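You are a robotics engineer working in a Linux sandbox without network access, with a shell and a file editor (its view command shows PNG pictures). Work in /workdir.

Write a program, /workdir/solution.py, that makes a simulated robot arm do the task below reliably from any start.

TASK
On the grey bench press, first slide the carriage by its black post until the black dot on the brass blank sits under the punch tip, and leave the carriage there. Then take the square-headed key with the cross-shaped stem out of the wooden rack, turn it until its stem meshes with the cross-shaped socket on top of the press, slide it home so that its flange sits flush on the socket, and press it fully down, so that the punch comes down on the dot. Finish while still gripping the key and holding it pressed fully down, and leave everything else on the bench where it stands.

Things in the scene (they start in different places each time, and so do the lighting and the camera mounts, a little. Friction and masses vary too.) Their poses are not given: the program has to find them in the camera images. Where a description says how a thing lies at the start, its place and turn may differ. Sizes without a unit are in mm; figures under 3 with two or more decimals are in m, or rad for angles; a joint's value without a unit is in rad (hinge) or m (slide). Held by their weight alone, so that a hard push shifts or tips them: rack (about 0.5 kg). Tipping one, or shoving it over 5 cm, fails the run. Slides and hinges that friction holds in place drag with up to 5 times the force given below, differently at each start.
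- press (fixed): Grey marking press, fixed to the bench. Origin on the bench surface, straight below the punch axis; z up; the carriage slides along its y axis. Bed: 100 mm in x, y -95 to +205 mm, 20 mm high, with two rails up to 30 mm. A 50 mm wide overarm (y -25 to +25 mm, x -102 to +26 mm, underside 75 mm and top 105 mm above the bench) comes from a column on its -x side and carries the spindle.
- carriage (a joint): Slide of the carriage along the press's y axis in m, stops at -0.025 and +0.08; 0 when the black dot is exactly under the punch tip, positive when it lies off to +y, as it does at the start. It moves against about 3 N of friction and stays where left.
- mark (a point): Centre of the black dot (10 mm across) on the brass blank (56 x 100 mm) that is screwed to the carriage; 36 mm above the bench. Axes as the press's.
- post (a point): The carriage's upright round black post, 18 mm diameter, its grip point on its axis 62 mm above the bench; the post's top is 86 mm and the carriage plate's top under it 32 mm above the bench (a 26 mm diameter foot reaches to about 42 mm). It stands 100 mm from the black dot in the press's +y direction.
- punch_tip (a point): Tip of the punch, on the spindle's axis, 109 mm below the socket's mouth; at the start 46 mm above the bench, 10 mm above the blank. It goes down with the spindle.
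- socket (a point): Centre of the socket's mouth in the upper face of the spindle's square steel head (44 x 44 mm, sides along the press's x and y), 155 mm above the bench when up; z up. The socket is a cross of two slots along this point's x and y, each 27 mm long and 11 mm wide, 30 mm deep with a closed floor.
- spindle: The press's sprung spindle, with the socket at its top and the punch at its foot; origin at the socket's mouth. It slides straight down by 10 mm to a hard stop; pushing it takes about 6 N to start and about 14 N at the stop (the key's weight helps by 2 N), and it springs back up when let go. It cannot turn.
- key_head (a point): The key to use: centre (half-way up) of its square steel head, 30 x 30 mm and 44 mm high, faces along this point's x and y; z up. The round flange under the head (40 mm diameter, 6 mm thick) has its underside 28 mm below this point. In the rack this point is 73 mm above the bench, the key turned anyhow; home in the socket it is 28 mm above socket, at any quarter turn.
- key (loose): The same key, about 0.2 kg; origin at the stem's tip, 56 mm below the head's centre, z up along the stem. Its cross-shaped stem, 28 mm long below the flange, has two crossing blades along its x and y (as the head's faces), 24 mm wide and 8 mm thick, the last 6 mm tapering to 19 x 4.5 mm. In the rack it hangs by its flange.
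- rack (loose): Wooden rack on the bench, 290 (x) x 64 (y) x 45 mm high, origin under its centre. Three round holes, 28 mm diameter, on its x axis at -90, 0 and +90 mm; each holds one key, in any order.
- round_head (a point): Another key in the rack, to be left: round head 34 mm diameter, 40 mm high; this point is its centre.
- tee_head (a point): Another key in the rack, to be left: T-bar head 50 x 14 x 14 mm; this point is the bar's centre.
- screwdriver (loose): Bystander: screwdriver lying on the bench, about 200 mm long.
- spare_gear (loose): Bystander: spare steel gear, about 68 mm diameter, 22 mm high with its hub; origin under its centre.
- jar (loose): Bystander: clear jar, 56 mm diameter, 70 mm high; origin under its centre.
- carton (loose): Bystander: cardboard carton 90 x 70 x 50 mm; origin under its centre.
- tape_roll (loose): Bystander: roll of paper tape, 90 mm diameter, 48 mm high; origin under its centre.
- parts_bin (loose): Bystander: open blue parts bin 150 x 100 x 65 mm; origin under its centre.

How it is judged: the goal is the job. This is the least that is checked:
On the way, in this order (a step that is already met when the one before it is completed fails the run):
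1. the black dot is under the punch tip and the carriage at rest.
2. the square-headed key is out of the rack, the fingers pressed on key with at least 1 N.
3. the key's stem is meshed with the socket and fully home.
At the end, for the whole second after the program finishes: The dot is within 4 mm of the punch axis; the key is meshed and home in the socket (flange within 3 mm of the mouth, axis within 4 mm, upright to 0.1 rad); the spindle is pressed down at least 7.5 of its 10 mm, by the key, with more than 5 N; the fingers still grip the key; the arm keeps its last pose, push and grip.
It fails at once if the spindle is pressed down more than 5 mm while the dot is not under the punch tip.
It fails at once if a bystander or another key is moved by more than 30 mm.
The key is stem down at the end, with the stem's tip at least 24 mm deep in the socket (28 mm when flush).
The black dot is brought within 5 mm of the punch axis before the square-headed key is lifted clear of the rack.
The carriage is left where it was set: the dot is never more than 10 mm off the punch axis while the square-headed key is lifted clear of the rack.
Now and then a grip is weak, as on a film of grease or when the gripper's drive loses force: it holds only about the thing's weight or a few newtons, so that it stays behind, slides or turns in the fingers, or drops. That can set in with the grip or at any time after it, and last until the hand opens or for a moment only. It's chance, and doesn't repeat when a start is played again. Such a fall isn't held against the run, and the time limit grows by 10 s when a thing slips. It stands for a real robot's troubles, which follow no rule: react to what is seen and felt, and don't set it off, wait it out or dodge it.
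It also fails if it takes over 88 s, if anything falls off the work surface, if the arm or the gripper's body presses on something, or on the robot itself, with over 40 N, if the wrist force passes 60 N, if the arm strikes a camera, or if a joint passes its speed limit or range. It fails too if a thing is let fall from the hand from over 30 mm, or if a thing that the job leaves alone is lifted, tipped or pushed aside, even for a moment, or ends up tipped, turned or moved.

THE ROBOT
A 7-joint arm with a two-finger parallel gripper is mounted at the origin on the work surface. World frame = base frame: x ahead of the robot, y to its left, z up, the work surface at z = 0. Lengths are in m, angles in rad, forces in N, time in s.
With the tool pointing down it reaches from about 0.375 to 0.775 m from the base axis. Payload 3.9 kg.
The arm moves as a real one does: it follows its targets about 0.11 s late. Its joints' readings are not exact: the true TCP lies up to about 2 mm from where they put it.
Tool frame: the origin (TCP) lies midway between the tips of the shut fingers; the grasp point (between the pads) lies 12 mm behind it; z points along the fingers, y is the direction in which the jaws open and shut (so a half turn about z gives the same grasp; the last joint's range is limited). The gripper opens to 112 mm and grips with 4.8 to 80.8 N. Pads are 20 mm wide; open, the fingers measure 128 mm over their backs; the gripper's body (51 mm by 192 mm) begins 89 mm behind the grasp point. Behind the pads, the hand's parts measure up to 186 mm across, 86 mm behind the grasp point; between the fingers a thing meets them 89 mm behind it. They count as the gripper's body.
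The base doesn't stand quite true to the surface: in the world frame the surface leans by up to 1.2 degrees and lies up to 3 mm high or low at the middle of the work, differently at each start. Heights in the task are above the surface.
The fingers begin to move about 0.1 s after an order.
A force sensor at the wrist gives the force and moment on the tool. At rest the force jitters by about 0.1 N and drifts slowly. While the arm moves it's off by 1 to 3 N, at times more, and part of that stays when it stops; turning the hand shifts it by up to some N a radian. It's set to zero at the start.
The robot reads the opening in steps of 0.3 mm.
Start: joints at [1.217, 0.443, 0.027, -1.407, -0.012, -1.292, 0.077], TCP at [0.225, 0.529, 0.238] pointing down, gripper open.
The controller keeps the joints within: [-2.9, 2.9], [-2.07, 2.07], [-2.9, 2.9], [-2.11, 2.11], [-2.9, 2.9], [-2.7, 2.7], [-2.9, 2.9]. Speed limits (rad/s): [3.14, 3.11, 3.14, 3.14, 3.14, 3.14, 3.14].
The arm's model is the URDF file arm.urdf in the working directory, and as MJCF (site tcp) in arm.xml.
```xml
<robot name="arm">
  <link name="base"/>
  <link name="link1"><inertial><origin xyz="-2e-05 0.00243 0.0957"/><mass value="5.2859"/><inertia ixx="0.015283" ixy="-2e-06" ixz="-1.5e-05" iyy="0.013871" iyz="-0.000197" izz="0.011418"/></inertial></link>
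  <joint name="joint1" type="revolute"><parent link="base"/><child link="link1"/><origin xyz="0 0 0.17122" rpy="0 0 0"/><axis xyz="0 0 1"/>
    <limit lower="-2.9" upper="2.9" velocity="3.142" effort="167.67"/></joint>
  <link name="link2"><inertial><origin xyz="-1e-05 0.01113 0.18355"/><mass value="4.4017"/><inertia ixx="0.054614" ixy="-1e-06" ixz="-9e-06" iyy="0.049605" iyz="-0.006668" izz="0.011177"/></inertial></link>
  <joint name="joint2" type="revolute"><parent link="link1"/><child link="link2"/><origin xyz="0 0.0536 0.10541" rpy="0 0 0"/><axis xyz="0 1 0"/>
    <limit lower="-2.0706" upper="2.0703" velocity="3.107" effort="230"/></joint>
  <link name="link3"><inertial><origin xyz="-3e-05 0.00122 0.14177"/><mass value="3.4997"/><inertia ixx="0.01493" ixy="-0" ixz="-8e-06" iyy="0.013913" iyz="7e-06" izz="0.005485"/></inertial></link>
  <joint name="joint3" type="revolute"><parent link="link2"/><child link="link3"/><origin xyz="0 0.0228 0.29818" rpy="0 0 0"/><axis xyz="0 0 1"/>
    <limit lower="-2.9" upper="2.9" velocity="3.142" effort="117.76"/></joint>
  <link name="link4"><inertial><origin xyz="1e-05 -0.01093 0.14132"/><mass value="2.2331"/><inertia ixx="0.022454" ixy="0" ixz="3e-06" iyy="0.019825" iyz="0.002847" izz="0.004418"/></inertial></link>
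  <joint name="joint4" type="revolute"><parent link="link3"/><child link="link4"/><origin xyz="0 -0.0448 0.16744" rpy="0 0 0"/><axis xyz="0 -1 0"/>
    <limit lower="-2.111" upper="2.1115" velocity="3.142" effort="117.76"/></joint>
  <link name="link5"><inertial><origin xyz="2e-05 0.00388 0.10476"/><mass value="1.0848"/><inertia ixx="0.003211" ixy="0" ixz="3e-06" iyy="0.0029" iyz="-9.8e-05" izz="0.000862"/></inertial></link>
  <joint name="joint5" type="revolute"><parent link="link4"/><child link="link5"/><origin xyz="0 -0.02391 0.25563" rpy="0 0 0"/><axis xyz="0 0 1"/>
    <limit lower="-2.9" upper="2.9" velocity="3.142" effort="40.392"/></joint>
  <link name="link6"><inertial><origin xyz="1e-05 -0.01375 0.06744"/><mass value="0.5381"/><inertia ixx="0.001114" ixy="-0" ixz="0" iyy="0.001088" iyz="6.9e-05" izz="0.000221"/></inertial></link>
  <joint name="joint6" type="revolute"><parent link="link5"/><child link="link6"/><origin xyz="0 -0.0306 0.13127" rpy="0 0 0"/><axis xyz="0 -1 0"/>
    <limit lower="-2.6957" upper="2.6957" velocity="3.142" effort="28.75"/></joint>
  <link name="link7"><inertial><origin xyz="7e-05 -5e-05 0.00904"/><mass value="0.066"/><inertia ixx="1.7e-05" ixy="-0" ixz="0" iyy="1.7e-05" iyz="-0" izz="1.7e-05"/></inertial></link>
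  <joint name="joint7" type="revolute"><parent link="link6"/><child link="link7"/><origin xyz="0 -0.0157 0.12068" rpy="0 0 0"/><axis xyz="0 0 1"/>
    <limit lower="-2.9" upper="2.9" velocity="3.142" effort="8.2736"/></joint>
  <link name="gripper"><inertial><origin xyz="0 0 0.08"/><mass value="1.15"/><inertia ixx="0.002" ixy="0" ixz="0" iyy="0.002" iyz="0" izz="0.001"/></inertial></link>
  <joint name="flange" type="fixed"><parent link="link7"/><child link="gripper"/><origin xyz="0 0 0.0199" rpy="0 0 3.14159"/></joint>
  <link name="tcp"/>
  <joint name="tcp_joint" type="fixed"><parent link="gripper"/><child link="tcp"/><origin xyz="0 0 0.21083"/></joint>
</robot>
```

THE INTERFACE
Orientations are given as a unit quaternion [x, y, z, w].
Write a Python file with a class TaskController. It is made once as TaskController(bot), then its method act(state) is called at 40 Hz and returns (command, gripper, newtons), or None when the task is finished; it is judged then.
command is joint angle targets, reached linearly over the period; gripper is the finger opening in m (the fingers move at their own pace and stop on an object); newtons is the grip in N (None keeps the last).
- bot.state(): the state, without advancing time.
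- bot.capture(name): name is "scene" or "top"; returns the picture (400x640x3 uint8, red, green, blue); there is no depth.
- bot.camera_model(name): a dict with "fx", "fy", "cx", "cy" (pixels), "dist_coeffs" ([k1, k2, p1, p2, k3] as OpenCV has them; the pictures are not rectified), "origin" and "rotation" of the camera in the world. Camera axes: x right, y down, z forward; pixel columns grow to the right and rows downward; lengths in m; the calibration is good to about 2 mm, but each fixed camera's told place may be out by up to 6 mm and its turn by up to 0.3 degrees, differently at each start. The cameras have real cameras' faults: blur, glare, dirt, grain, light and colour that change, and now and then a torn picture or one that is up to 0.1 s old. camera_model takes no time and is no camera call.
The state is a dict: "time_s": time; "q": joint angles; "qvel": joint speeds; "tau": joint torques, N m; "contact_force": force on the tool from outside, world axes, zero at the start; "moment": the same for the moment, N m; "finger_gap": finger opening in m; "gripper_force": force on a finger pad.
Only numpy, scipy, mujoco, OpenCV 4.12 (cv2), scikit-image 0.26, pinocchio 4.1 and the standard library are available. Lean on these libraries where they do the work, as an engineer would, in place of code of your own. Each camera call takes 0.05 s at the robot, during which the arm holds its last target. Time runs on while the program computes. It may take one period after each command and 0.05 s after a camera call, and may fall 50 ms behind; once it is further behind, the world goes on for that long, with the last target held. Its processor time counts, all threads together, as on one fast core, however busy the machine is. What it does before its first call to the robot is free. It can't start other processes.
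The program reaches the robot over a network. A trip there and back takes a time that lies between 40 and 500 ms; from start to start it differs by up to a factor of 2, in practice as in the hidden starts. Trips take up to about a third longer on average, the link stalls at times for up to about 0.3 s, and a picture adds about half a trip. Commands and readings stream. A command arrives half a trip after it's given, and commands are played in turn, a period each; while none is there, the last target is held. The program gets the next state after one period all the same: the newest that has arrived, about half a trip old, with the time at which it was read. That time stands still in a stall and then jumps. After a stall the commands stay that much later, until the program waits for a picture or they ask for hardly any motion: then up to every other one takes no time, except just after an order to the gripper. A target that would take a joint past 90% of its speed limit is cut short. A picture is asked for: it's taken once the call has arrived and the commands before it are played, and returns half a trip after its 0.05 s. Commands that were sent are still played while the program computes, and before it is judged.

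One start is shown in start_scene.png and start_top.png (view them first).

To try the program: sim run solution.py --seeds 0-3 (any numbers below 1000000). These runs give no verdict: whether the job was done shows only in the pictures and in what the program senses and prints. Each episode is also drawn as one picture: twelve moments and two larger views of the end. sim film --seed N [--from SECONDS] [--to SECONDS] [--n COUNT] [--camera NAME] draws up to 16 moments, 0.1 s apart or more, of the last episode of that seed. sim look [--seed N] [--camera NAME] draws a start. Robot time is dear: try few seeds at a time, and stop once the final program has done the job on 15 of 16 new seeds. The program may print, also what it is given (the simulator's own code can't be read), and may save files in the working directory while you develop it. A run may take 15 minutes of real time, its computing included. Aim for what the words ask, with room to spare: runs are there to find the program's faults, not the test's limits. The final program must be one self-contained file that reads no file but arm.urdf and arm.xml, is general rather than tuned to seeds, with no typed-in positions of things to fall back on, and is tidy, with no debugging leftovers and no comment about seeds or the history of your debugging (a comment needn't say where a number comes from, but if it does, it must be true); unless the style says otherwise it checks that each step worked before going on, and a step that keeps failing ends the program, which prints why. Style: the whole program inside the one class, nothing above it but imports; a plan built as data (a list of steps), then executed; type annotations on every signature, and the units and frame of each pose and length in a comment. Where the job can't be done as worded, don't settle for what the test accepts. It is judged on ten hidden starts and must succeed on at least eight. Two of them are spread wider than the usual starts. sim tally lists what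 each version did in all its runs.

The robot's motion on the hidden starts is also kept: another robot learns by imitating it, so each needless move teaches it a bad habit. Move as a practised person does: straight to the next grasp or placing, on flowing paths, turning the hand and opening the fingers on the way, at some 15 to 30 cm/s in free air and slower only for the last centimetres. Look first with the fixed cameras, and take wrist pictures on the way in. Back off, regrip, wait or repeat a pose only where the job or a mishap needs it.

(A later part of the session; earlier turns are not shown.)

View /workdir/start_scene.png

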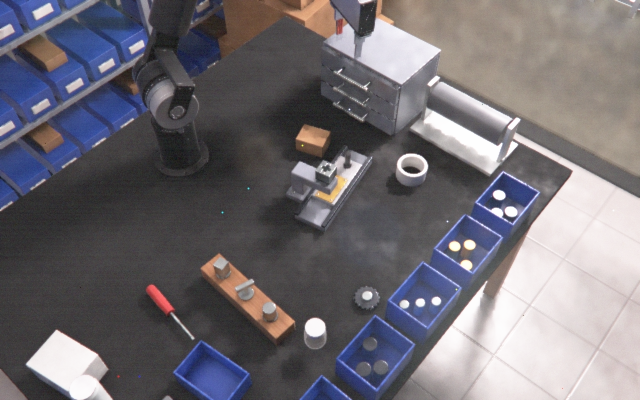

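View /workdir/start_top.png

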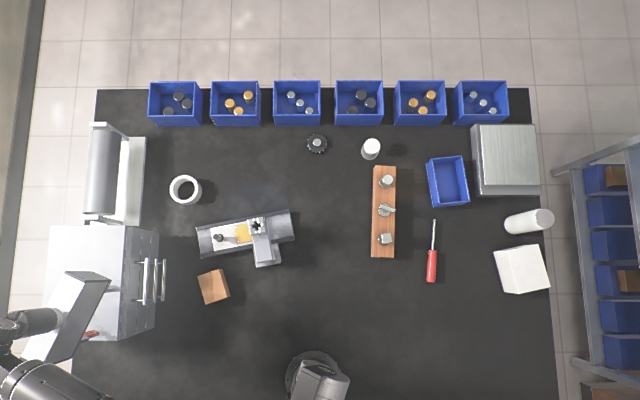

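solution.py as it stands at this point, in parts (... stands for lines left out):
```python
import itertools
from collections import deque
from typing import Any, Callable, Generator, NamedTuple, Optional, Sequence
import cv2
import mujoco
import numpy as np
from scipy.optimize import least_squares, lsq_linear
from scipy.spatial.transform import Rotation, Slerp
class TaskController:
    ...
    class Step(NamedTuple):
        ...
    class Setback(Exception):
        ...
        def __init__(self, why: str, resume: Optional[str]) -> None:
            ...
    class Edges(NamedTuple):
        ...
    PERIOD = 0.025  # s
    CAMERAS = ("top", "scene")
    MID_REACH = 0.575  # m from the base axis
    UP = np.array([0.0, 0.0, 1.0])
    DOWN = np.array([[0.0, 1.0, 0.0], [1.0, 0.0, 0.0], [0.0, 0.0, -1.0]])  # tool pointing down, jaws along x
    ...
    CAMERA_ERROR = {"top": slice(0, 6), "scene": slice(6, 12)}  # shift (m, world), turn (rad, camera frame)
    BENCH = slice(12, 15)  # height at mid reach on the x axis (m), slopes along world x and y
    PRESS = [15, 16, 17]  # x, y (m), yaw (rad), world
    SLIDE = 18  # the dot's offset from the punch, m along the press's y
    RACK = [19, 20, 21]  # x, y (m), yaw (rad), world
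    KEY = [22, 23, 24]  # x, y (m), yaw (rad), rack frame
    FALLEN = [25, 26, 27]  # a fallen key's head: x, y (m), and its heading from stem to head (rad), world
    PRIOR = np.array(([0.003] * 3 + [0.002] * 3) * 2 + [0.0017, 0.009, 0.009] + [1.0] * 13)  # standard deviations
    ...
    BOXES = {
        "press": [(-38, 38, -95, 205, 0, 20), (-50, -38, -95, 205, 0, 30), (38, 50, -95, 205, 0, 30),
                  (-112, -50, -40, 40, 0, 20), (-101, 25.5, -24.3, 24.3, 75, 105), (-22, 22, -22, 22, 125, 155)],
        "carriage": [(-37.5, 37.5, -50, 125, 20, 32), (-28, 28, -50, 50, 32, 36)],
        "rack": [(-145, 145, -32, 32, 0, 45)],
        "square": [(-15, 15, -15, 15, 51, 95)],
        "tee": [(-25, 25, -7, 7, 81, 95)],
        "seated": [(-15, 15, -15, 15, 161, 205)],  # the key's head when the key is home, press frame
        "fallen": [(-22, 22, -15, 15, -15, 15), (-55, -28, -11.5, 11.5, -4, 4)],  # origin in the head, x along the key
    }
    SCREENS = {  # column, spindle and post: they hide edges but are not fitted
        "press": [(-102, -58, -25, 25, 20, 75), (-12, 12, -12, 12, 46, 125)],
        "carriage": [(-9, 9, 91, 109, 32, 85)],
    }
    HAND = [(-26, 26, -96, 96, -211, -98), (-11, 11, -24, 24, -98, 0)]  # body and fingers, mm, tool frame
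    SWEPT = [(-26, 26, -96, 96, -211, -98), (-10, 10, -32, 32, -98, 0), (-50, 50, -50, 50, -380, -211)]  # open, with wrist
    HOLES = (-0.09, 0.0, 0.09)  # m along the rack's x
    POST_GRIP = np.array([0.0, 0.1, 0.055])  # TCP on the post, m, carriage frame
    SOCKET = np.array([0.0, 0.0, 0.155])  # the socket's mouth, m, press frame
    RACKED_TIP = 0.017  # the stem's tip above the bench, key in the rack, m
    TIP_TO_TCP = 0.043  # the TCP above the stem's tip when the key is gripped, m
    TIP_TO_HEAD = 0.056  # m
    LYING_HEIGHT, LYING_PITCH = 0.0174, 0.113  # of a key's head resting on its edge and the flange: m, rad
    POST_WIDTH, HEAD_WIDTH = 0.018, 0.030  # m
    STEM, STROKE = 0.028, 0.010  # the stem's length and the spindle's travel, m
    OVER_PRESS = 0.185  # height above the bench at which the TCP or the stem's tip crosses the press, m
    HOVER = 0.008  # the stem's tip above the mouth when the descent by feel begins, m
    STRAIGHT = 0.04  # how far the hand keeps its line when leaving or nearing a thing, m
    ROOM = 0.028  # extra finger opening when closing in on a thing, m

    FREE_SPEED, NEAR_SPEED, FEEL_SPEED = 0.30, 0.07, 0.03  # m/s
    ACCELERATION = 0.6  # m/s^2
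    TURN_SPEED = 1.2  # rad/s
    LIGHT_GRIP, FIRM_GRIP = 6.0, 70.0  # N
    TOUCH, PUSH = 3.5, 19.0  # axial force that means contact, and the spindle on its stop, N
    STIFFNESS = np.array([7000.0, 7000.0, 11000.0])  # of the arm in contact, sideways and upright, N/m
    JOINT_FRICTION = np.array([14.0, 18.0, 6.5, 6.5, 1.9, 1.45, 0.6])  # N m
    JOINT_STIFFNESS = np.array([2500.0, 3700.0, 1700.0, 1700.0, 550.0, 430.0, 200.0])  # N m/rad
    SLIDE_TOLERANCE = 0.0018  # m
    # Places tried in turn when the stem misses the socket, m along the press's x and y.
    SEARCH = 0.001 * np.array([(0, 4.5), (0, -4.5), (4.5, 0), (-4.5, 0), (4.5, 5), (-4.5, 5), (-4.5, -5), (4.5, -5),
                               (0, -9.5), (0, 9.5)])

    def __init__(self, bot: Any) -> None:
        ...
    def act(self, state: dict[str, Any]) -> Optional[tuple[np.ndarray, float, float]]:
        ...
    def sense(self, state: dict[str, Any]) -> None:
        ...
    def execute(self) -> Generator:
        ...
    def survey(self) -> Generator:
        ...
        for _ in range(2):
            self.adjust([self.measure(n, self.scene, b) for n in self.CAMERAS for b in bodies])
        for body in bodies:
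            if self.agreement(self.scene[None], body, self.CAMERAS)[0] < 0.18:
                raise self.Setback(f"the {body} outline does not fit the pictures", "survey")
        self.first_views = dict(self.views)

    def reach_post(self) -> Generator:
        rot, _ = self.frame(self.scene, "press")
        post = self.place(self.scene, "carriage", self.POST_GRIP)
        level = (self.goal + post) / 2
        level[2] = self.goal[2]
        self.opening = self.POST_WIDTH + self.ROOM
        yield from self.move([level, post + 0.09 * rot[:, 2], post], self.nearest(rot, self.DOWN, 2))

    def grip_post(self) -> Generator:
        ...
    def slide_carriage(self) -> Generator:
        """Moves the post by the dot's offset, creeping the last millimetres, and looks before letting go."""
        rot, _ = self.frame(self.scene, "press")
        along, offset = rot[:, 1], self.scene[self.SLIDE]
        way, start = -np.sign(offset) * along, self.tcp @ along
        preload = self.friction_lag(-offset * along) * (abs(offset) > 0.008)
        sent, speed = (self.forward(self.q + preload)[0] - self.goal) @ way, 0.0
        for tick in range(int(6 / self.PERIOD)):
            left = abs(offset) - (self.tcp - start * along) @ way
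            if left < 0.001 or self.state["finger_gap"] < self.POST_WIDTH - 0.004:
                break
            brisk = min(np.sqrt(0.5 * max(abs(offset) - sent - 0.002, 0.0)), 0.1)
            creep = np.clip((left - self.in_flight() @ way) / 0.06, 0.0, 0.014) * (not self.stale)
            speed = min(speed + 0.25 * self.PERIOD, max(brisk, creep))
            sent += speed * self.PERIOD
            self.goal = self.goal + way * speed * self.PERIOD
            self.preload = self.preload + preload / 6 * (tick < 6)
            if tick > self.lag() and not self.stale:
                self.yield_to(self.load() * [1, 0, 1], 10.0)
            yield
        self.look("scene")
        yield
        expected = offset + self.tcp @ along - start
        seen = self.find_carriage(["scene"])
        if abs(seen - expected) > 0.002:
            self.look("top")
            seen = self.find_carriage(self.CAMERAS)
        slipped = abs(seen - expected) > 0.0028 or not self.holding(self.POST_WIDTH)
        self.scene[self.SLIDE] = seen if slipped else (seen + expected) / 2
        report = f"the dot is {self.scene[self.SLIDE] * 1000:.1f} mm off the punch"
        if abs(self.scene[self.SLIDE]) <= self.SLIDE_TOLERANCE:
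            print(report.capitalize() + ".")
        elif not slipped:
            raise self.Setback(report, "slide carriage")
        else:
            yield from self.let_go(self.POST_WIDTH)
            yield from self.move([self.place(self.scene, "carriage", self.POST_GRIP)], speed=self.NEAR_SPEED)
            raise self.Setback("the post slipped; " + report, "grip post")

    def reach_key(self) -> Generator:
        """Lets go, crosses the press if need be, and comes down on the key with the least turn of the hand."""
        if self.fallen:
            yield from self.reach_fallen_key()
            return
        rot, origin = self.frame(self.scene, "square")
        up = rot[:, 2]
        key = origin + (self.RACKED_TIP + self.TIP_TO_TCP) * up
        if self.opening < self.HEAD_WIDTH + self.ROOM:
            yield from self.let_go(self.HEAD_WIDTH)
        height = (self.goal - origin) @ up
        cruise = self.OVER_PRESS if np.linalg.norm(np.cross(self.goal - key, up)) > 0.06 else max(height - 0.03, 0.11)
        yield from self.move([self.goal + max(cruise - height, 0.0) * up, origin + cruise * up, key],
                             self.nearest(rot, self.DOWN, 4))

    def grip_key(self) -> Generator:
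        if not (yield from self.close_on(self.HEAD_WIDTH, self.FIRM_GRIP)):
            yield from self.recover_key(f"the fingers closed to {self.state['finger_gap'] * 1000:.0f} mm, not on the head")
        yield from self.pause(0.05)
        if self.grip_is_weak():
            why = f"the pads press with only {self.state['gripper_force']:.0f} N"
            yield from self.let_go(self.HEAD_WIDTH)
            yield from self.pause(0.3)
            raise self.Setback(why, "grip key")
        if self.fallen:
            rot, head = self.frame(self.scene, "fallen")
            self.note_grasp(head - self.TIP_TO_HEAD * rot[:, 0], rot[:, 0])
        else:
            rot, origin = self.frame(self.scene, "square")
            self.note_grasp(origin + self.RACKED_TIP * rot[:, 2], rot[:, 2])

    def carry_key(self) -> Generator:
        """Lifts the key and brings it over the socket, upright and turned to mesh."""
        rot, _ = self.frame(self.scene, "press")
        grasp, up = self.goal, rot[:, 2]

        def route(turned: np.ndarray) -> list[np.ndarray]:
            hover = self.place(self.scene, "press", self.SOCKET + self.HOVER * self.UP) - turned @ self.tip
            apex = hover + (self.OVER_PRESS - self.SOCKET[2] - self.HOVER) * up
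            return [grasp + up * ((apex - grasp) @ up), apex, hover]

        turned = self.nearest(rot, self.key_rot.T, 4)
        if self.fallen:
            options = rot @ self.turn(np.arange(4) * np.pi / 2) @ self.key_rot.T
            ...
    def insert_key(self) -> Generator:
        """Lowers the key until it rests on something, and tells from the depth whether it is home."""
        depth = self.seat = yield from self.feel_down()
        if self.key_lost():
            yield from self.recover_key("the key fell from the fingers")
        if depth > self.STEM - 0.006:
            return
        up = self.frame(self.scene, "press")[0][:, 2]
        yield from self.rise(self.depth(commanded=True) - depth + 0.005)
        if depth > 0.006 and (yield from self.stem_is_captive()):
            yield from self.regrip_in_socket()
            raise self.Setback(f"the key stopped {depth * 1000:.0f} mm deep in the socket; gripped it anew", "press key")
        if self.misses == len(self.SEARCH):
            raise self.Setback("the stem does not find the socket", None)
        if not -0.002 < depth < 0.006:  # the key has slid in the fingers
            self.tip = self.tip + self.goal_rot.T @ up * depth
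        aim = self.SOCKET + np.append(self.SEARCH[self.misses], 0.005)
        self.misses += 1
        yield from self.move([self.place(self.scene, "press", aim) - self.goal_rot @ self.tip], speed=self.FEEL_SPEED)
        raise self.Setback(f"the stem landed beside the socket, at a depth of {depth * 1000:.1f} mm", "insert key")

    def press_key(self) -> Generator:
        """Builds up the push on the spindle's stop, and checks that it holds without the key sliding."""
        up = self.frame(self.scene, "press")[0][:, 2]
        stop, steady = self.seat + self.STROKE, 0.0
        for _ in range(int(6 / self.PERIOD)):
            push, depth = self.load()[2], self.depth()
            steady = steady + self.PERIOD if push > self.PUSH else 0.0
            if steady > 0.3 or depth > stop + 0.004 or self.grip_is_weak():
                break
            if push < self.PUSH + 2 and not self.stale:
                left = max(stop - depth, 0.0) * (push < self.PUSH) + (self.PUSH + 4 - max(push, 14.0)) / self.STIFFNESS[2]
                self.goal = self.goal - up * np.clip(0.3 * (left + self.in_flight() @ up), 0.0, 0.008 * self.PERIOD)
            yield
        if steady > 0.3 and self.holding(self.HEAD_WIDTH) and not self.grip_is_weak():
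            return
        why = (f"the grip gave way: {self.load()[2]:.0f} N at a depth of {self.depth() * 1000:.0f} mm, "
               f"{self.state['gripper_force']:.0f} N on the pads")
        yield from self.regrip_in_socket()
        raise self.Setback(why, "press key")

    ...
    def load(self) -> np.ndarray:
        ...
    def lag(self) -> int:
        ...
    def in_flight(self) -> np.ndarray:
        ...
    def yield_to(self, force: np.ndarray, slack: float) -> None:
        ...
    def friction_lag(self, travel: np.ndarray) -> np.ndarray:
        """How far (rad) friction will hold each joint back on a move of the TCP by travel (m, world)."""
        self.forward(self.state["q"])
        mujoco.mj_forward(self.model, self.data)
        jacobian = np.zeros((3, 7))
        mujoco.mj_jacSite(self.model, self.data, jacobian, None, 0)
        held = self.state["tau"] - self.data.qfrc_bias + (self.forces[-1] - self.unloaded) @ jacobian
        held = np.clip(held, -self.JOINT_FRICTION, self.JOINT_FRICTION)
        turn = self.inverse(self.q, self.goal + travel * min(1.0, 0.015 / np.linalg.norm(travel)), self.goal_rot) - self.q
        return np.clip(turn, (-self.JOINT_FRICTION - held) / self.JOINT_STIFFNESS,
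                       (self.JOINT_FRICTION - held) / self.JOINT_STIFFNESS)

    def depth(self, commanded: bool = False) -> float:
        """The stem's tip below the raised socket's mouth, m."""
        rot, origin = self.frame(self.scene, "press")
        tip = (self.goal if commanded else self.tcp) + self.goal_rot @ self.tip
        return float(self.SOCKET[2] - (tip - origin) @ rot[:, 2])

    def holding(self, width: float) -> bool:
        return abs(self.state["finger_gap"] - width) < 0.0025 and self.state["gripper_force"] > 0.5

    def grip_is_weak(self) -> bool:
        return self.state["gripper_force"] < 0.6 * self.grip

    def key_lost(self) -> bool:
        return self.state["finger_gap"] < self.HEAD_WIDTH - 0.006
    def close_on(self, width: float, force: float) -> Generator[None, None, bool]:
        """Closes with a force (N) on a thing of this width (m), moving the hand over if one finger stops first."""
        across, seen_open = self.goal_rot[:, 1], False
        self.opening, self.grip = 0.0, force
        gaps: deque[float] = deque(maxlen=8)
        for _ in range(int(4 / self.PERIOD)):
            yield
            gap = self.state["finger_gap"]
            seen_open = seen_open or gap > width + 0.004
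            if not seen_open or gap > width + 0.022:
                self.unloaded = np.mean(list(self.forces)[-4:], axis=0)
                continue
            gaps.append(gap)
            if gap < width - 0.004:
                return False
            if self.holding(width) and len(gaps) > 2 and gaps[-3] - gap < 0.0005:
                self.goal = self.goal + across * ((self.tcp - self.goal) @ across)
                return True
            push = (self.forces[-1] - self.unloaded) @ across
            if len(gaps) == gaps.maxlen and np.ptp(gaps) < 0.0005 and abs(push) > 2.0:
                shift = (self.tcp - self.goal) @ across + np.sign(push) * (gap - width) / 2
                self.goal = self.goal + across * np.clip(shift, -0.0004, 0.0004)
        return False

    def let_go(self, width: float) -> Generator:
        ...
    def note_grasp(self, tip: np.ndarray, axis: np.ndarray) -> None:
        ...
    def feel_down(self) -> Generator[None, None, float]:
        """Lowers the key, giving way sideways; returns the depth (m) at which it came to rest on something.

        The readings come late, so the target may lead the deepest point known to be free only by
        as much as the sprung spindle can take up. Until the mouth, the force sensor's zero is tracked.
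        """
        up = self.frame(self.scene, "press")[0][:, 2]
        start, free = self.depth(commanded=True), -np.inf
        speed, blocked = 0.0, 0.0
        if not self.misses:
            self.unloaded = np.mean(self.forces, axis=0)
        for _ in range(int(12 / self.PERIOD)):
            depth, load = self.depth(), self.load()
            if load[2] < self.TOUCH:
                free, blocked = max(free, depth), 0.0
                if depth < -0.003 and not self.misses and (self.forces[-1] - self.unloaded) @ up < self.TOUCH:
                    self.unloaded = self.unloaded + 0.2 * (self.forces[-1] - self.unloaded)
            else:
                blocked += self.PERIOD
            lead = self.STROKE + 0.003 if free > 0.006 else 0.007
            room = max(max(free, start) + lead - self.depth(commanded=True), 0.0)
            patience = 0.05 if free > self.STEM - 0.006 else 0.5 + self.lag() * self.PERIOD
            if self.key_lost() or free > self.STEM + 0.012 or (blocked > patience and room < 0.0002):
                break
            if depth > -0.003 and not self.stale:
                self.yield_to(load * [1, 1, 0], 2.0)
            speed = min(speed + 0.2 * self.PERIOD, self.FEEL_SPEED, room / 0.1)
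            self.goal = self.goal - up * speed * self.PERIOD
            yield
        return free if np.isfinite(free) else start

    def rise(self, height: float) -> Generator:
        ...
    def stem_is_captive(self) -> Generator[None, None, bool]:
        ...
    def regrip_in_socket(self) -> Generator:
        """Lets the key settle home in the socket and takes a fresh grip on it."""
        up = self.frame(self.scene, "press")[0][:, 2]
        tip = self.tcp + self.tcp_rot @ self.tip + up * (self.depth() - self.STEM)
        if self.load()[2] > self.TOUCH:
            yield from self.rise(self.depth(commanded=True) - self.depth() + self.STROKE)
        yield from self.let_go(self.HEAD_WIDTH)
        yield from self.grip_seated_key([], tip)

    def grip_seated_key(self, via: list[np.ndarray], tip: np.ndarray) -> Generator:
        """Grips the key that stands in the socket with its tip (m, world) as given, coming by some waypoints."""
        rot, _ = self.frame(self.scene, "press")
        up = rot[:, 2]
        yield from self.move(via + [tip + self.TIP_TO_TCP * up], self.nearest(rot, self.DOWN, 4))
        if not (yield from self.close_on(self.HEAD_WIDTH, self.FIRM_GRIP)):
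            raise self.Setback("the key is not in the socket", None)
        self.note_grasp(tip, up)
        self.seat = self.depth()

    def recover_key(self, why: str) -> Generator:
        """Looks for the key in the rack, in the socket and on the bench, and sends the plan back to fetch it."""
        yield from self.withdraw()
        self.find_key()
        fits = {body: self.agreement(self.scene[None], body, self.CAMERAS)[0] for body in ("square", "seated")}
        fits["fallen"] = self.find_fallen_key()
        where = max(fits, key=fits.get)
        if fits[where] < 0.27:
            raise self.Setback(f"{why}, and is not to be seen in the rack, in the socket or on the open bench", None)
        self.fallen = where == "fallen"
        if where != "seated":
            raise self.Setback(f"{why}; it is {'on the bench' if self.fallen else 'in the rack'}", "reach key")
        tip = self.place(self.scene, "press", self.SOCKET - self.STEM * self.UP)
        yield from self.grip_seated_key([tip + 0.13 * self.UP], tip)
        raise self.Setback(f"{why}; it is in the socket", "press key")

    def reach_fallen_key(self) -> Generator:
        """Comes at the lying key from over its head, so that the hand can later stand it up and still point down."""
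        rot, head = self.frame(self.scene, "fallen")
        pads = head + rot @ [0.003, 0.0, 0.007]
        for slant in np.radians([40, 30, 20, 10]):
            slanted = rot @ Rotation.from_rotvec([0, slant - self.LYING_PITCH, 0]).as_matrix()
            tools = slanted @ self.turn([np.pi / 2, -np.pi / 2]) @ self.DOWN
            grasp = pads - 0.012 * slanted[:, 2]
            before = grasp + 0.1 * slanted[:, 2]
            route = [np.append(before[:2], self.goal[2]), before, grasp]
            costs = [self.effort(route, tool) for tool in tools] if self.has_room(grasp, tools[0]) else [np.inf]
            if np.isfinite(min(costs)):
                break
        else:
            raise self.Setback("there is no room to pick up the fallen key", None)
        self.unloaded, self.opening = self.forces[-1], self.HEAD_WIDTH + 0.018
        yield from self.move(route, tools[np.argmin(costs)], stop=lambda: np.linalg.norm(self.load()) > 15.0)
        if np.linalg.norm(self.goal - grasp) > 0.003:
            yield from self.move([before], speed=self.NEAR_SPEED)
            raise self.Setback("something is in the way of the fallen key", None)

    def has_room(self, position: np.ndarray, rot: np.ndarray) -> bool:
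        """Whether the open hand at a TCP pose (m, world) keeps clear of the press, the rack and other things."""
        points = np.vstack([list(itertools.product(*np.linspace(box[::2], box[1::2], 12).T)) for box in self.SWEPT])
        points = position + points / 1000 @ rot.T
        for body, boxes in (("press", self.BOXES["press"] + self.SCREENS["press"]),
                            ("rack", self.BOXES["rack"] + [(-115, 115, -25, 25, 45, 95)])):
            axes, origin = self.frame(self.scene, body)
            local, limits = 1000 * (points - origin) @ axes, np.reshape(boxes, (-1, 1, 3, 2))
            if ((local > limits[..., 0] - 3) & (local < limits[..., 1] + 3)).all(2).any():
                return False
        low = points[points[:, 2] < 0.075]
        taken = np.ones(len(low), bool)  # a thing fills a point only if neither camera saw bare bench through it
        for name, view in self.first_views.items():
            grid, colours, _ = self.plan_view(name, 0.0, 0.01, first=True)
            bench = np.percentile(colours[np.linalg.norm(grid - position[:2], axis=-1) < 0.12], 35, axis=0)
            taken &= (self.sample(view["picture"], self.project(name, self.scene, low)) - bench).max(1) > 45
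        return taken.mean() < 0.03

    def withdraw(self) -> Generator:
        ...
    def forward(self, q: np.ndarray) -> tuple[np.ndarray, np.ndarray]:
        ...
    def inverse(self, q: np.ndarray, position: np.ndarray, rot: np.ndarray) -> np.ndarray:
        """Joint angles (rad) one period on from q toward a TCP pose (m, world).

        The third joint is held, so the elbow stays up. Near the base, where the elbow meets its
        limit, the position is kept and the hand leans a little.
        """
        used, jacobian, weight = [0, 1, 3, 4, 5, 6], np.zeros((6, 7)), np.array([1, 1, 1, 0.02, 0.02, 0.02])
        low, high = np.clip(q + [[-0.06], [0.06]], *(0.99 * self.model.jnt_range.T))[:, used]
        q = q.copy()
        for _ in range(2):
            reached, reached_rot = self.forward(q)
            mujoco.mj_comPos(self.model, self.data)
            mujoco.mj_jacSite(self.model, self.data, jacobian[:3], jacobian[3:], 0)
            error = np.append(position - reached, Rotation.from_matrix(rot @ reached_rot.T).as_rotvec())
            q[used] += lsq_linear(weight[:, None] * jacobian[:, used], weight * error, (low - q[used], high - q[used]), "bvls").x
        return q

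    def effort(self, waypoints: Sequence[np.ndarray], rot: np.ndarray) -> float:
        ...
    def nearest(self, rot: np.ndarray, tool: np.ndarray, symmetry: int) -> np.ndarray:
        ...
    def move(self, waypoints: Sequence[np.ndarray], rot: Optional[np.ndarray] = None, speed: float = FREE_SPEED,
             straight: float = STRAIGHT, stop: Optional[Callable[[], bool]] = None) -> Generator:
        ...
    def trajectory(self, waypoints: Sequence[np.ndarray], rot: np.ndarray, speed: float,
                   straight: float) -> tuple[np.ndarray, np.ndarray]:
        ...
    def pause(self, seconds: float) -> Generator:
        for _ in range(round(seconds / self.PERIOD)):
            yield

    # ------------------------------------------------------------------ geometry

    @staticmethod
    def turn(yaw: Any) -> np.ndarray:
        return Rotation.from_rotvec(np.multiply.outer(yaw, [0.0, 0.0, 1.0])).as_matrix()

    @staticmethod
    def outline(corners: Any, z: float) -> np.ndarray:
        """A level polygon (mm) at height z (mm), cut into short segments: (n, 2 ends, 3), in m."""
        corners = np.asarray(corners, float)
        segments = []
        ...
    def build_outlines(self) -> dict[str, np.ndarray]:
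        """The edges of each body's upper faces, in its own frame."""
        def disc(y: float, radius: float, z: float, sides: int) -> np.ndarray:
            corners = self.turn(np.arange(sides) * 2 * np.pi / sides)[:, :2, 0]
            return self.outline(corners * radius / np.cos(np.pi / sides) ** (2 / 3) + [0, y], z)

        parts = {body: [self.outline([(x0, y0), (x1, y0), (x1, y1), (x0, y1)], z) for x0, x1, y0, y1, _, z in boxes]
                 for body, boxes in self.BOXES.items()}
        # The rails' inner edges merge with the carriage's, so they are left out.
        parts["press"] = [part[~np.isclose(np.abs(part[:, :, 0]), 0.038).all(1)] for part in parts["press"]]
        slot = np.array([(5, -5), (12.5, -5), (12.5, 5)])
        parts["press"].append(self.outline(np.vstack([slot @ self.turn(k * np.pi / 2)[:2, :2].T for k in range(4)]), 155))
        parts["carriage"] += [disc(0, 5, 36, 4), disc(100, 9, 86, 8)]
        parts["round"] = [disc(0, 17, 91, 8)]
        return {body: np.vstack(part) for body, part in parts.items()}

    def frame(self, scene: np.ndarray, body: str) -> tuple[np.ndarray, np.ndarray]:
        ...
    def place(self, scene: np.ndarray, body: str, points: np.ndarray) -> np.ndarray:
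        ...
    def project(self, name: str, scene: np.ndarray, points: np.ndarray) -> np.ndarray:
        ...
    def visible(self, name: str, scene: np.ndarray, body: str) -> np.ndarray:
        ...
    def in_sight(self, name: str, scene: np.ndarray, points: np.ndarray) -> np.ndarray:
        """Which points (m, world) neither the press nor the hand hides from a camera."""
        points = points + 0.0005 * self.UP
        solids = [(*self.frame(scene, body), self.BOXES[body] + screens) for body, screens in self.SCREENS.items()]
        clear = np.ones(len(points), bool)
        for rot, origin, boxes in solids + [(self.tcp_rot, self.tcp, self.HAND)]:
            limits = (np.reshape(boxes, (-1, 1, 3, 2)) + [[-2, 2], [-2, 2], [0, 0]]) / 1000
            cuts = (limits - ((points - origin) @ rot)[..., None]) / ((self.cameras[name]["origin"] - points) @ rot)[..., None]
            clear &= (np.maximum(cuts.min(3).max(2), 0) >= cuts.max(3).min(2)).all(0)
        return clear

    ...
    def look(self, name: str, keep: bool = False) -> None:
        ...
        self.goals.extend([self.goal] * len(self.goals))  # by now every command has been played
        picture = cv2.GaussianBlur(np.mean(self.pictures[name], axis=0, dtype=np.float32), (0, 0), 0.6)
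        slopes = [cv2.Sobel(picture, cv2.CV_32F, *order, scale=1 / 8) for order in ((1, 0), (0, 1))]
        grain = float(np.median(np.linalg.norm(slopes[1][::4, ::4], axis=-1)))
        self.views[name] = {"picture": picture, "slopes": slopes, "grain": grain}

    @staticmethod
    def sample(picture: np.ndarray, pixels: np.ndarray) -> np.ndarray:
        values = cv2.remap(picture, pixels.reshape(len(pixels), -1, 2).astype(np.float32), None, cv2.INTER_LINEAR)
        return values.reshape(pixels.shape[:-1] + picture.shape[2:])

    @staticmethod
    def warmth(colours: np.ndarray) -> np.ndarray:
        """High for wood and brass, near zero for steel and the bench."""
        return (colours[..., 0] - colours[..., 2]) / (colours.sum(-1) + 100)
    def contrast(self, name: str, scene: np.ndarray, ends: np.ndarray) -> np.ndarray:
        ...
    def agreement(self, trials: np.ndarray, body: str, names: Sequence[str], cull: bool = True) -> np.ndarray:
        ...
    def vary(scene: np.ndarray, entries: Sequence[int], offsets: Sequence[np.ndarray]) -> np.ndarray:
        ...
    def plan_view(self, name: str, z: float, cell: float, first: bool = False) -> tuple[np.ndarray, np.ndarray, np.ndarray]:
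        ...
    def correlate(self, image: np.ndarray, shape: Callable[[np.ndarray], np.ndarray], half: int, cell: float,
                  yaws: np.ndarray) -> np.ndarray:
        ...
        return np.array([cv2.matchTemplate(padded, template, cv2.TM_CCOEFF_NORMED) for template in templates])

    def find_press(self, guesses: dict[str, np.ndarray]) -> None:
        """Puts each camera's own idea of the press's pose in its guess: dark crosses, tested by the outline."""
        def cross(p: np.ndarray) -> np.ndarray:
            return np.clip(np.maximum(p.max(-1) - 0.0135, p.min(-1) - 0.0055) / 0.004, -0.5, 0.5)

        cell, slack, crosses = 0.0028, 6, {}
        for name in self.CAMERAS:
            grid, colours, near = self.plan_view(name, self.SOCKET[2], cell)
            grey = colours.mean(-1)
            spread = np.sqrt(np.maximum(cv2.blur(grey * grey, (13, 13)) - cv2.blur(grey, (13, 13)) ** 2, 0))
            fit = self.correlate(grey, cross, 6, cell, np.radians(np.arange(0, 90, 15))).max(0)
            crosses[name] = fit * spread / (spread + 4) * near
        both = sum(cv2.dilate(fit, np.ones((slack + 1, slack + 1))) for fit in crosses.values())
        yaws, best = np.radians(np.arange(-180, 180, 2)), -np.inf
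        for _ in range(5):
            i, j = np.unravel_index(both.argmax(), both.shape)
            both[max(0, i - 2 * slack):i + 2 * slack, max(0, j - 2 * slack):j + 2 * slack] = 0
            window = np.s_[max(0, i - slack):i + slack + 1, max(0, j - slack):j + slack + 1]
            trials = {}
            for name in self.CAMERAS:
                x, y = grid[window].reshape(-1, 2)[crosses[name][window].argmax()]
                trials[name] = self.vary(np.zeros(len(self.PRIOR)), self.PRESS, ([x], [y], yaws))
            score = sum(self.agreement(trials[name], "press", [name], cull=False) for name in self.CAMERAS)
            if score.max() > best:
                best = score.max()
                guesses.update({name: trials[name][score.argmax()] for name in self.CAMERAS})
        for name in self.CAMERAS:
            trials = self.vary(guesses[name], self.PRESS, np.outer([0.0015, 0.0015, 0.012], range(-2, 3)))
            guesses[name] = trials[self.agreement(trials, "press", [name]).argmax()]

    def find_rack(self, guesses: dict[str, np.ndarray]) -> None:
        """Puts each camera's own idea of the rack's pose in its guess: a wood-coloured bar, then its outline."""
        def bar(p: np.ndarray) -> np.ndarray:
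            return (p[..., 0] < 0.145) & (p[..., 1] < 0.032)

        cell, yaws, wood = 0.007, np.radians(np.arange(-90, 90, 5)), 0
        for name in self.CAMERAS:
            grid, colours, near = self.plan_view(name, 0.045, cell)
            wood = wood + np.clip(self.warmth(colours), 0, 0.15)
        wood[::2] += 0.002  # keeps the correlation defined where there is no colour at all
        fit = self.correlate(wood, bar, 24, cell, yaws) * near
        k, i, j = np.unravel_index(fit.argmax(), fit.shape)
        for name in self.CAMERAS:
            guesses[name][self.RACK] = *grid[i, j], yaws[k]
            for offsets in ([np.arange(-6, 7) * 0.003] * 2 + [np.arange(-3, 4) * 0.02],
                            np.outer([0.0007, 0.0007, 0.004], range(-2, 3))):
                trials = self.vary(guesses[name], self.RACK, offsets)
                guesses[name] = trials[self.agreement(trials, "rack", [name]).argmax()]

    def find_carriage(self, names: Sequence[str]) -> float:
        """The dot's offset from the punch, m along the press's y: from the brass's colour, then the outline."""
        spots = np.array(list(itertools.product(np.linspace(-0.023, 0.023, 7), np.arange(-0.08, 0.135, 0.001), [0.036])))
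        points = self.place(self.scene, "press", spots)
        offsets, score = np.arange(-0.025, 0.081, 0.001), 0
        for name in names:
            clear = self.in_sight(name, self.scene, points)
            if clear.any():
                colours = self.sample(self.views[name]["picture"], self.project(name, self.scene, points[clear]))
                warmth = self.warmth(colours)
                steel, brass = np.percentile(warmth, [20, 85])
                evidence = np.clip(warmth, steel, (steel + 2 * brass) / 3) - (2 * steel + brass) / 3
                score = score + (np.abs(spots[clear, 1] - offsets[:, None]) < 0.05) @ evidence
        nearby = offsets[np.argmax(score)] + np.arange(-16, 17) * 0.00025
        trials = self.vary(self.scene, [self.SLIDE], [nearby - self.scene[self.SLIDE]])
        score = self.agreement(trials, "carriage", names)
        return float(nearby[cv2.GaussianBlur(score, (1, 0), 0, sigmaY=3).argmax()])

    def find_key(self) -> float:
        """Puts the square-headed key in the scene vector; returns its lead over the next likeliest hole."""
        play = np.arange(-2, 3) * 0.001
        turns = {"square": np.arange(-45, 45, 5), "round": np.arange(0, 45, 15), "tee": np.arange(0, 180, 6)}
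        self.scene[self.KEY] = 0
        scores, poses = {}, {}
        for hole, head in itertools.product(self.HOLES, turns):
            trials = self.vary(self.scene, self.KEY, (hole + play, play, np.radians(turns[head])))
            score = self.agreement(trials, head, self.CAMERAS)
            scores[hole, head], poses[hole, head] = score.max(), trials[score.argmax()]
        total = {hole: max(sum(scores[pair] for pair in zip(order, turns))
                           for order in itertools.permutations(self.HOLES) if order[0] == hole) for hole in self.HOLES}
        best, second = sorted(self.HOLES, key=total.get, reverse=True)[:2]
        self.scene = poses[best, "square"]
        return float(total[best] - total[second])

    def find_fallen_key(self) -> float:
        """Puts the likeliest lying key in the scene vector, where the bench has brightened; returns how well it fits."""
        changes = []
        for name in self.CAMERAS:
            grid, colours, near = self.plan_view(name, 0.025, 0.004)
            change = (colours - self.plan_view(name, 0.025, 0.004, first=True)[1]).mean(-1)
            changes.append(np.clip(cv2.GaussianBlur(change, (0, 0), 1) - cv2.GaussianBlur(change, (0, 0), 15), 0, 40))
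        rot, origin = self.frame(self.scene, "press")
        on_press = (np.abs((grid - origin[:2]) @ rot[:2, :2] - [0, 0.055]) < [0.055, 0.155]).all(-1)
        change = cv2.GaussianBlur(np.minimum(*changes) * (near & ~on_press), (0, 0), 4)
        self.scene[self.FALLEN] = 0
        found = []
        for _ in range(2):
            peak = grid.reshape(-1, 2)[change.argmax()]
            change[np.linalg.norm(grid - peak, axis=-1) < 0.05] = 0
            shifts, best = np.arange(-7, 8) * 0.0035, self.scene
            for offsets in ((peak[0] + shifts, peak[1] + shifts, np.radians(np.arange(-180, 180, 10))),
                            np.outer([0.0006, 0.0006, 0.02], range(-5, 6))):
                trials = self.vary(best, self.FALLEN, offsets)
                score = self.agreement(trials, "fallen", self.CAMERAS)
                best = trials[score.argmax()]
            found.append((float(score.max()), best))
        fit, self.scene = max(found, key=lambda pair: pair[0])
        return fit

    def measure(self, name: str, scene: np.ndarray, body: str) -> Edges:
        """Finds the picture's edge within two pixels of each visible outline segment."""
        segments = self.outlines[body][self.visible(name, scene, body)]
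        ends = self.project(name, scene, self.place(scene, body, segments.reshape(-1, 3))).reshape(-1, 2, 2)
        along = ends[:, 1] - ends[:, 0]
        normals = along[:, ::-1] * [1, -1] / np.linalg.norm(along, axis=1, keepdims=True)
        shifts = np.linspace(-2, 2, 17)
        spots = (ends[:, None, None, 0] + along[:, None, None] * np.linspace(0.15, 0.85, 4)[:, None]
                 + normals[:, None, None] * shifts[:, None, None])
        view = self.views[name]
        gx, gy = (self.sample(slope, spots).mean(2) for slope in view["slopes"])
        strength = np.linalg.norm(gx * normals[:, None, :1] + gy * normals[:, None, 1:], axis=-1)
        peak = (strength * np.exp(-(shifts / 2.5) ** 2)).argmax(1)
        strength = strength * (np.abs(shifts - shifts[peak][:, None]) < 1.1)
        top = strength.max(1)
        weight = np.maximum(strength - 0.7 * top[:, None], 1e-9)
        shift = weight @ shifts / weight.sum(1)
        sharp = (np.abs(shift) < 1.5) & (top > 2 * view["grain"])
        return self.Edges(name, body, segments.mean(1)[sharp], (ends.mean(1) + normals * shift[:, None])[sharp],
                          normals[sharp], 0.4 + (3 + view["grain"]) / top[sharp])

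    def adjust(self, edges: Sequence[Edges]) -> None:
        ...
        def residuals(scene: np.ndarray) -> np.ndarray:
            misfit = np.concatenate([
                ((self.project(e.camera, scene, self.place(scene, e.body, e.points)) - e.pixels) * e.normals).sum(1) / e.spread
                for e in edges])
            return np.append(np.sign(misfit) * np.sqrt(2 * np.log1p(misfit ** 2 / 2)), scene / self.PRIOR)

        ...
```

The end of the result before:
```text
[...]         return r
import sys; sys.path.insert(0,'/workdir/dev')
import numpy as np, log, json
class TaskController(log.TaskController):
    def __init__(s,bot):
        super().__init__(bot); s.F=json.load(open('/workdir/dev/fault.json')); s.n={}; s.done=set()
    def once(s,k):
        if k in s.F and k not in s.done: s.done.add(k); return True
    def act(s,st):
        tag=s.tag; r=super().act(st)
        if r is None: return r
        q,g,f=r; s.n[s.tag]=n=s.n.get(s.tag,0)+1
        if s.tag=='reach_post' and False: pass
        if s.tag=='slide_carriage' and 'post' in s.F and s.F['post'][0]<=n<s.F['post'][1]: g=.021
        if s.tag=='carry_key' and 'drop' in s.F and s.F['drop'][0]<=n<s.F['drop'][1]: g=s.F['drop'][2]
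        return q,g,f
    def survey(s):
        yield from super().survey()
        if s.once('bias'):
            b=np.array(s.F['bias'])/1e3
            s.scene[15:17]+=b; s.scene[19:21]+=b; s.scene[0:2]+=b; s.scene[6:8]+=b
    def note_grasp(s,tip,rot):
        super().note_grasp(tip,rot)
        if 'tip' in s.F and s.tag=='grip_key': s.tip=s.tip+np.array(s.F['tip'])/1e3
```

```bash
cd /workdir && cp solution.py dev/solution_before_tidy.py && python - <<'E'
s=open('solution.py').read()
def r(a,b):
    global s
    assert s.count(a)==1,(a,s.count(a))
    s=s.replace(a,b)
r('''            q[used] += lsq_linear(weight[:, None] * jacobian[:, used], weight * error, (low - q[used], high - q[used]), "bvls").x
''','''            bounds = low - q[used], high - q[used]
            q[used] += lsq_linear(weight[:, None] * jacobian[:, used], weight * error, bounds, "bvls").x
''')
r('''            cuts = (limits - ((points - origin) @ rot)[..., None]) / ((self.cameras[name]["origin"] - points) @ rot)[..., None]
''','''            rays = (self.cameras[name]["origin"] - points) @ rot
            cuts = (limits - ((points - origin) @ rot)[..., None]) / rays[..., None]
''')
r('''            misfit = np.concatenate([
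                ((self.project(e.camera, scene, self.place(scene, e.body, e.points)) - e.pixels) * e.normals).sum(1) / e.spread
                for e in edges])
''','''            pixels = [self.project(e.camera, scene, self.place(scene, e.body, e.points)) for e in edges]
            misfit = np.concatenate([((p - e.pixels) * e.normals).sum(1) / e.spread for p, e in zip(pixels, edges)])
''')
r("gap > width + 0.022:","gap > width + 0.016:")
r("self.goal + travel * min(1.0, 0.015 / np.linalg.norm(travel)), self.goal_rot) - self.q","self.goal + travel * 0.015 / max(np.linalg.norm(travel), 0.015), self.goal_rot) - self.q")
r('''        turn = self.inverse(self.q, self.goal + travel * 0.015 / max(np.linalg.norm(travel), 0.015), self.goal_rot) - self.q
''','''        outset = travel * 0.015 / max(np.linalg.norm(travel), 0.015)  # at most the first 15 mm, world
        turn = self.inverse(self.q, self.goal + outset, self.goal_rot) - self.q
''')
r('''            raise self.Setback("the key is not in the socket", None)
''','''            raise self.Setback("the key is not in the socket", None)
        yield from self.pause(0.1)
''')
r("    TOUCH, PUSH = 3.5, 19.0  # axial force that means contact, and the spindle on its stop, N\n",
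  "    TOUCH, PUSH = 3.5, 19.0  # axial force that means contact, and the spindle on its stop, N\n    SPRING = 14.0  # the spindle's own force at its stop, N\n")
r('''            steady = steady + self.PERIOD if push > self.PUSH else 0.0
''','''            steady = steady + self.PERIOD * (not self.stale) if push > self.PUSH else 0.0
''')
r('''                left = max(stop - depth, 0.0) * (push < self.PUSH) + (self.PUSH + 4 - max(push, 14.0)) / self.STIFFNESS[2]
''','''                flex = (self.PUSH + 4 - max(push, self.SPRING)) / self.STIFFNESS[2]  # of the arm, m
                left = max(stop - depth, 0.0) * (push < self.PUSH) + flex
''')
r('''f"the grip gave way: {''','''f"the push does not hold: {''')
# unit comments
r('''        post = self.place(self.scene, "carriage", self.POST_GRIP)
        level = (self.goal + post) / 2
        level[2] = self.goal[2]
        self.opening = self.POST_WIDTH + self.ROOM
        yield from self.move([level, post + 0.09 * rot[:, 2], post], self.nearest(rot, self.DOWN, 2))
''','''        post = self.place(self.scene, "carriage", self.POST_GRIP)  # m, world
        above = post + 0.09 * rot[:, 2]  # m, world
        halfway = np.append((self.goal + post)[:2] / 2, self.goal[2])  # m, world, at the present height
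        self.opening = self.POST_WIDTH + self.ROOM
        yield from self.move([halfway, above, post], self.nearest(rot, self.DOWN, 2))
''')
r('''    def reach_post(self) -> Generator:
''','''    def reach_post(self) -> Generator:
        """Comes down on the post with the jaws across the slide."""
''')
r('''    def grip_key(self) -> Generator:
''','''    def grip_key(self) -> Generator:
        """Closes on the head, checks the opening and the pads' force, and notes how the key lies in the hand."""
''')
r('''        along, offset = rot[:, 1], self.scene[self.SLIDE]
''','''        along, offset = rot[:, 1], self.scene[self.SLIDE]  # all lengths here: m along the press's y
''')
r('''        key = origin + (self.RACKED_TIP + self.TIP_TO_TCP) * up
''','''        key = origin + (self.RACKED_TIP + self.TIP_TO_TCP) * up  # the TCP at the grasp, m, world
''')
r('''        height = (self.goal - origin) @ up
''','''        height = (self.goal - origin) @ up  # this and cruise: m above the bench
''')
r('''        def route(turned: np.ndarray) -> list[np.ndarray]:
''','''        def route(turned: np.ndarray) -> list[np.ndarray]:
            """The TCP's waypoints (m, world) if the hand ends with these axes."""
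''')
r('''        aim = self.SOCKET + np.append(self.SEARCH[self.misses], 0.005)
''','''        aim = self.SOCKET + np.append(self.SEARCH[self.misses], 0.005)  # for the stem's tip, m, press frame
''')
r('''        stop, steady = self.seat + self.STROKE, 0.0
''','''        stop, steady = self.seat + self.STROKE, 0.0  # the depth at the spindle's stop, m; time pushed there, s
''')
r('''        start, free = self.depth(commanded=True), -np.inf
        speed, blocked = 0.0, 0.0
''','''        start, free = self.depth(commanded=True), -np.inf  # depths, m
        speed, blocked = 0.0, 0.0  # m/s; s
''')
r('''        tip = self.tcp + self.tcp_rot @ self.tip + up * (self.depth() - self.STEM)
''','''        tip = self.tcp + self.tcp_rot @ self.tip + up * (self.depth() - self.STEM)  # once settled, m, world
''')
r('''        tip = self.place(self.scene, "press", self.SOCKET - self.STEM * self.UP)
''','''        tip = self.place(self.scene, "press", self.SOCKET - self.STEM * self.UP)  # m, world
''')
r('''        pads = head + rot @ [0.003, 0.0, 0.007]
''','''        pads = head + rot @ [0.003, 0.0, 0.007]  # the grasp point, m, world; the TCP lies 12 mm beyond it
''')
r('''                            ("rack", self.BOXES["rack"] + [(-115, 115, -25, 25, 45, 95)])):
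''','''                            ("rack", self.BOXES["rack"] + [(-115, 115, -25, 25, 45, 95)])):  # with its keys; mm
''')
r('''        low = points[points[:, 2] < 0.075]
''','''        low = points[points[:, 2] < 0.075]  # those within the height of the things on the bench, m, world
''')
r('''    def holding(self, width: float) -> bool:
''','''    def holding(self, width: float) -> bool:
        """Whether the pads press on a thing of this width (m)."""
''')
r('''    def turn(yaw: Any) -> np.ndarray:
''','''    def turn(yaw: Any) -> np.ndarray:
        """The rotation about z by one angle (rad), or a stack of rotations for several."""
''')
r('''        def disc(y: float, radius: float, z: float, sides: int) -> np.ndarray:
''','''        def disc(y: float, radius: float, z: float, sides: int) -> np.ndarray:
            """A level circle about (0, y, z), in mm, as a polygon."""
''')
r('''        slot = np.array([(5, -5), (12.5, -5), (12.5, 5)])
''','''        slot = np.array([(5, -5), (12.5, -5), (12.5, 5)])  # one arm of the socket's cross as it shows, mm, press frame
''')
r('''        def cross(p: np.ndarray) -> np.ndarray:
''','''        def cross(p: np.ndarray) -> np.ndarray:
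            """The socket's brightness at (|x|, |y|), m, press frame."""
''')
r('''        def bar(p: np.ndarray) -> np.ndarray:
''','''        def bar(p: np.ndarray) -> np.ndarray:
            """Whether (|x|, |y|), m, rack frame, is on the rack."""
''')
r("cell, slack, crosses = 0.0028, 6, {}","cell, slack, crosses = 0.0028, 6, {}  # m; cells by which the cameras may disagree; fit per camera")
r("cell, yaws, wood = 0.007, np.radians(np.arange(-90, 90, 5)), 0","cell, yaws, wood = 0.007, np.radians(np.arange(-90, 90, 5)), 0  # m; rad, world")
r('''        points = self.place(self.scene, "press", spots)
        offsets, score = np.arange(-0.025, 0.081, 0.001), 0
''','''        points = self.place(self.scene, "press", spots)  # where the blank may be, m, world; spots: press frame
        offsets, score = np.arange(-0.025, 0.081, 0.001), 0  # m along the press's y
''')
r("play = np.arange(-2, 3) * 0.001\n","play = np.arange(-2, 3) * 0.001  # of a stem in its hole, m, rack frame\n")
r('''"tee": np.arange(0, 180, 6)}''','''"tee": np.arange(0, 180, 6)}  # deg''')
r("shifts, best = np.arange(-7, 8) * 0.0035, self.scene","shifts, best = np.arange(-7, 8) * 0.0035, self.scene  # m along world x and y")
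r("shifts = np.linspace(-2, 2, 17)","shifts = np.linspace(-2, 2, 17)  # px")
r('''    def sample(picture: np.ndarray, pixels: np.ndarray) -> np.ndarray:
''','''    def sample(picture: np.ndarray, pixels: np.ndarray) -> np.ndarray:
        """A picture's interpolated values at pixels (..., column and row)."""
''')
open('solution.py','w').write(s)
E
awk 'length>125{print FILENAME": "FNR": "length}' solution.py; python -c "import ast;ast.parse(open('solution.py').read())"; sim run dev/log.py --seeds 17-18
```

```text
seed 17: ran (26.02 s, 0.88 s of it while the program computed)
  peaks (forces smoothed over 0.04 s; joint_speed as a share of its limit): {'wrist_N': 29.21, 'joint_speed': 0.44}
  printed:
      carriage ('top', 'scene') 33.75
      id 1799219100935769911 [ 567.   -58.6  -91.3   33.6  599.7 -256.7   71.1  -89.6    0.7  488.     0.     0.     0. ]
      touch [ 3.  -0.3]
      carriage ['scene'] -0.75
    The dot is -1.2 mm off the punch.
      insert: 2.8s maxlat [1.3 0.7 7.6] shift [ 0.5 -0.2]
    20.7 s, press key: the push does not hold: 10 N at a depth of 42 mm, 60 N on the pads
    Done: the stem's tip is 38.1 mm below the raised socket's mouth, pressed with 22 N.
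      survey 0.0s 0N | reach_post 3.3s 3N | grip_post 0.8s 18N | slide_carriage 1.8s 32N | reach_key 3.1s 14N | grip_key 0.8s 14N | carry_key 2.4s 13N | insert_key 2.8s 6N | press_key 6.7s 24N lag 16
      rack moved [array([ 0.5, -0.5, -3. ]), array([-0.5,  0. ,  0. ])] carriage -1.0
seed 18: ran (19.31 s, 0.64 s of it while the program computed)
  peaks (forces smoothed over 0.04 s; joint_speed as a share of its limit): {'wrist_N': 26.49, 'joint_speed': 0.19}
  printed:
      carriage ('top', 'scene') 69.25
      id 1799219101515603870 [ 587.2  136.2 -296.9   68.8  494.4 -238.7   -9.4   -0.3    0.5 -580.2    0.     0.     0. ]
      touch [-0.6  0.2]
      carriage ['scene'] 0.25
    The dot is 0.5 mm off the punch.
      insert: 2.3s maxlat [ 1.9  2.5 11.2] shift [0.3 0.3]
    Done: the stem's tip is 37.8 mm below the raised socket's mouth, pressed with 24 N.
      survey 0.0s 0N | reach_post 2.9s 3N | grip_post 0.9s 17N | slide_carriage 2.0s 39N | reach_key 3.8s 16N | grip_key 0.7s 3N | carry_key 2.9s 4N | insert_key 2.3s 9N | press_key 0.5s 22N lag 13
      rack moved [array([ 0.5, -1. , -3. ]), array([-1.,  0.,  3.])] carriage 0.8
seed 17 drawn, picture: /workdir/pics/film_42_17.png
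seed 18 drawn, picture: /workdir/pics/film_42_18.png
2 run
```

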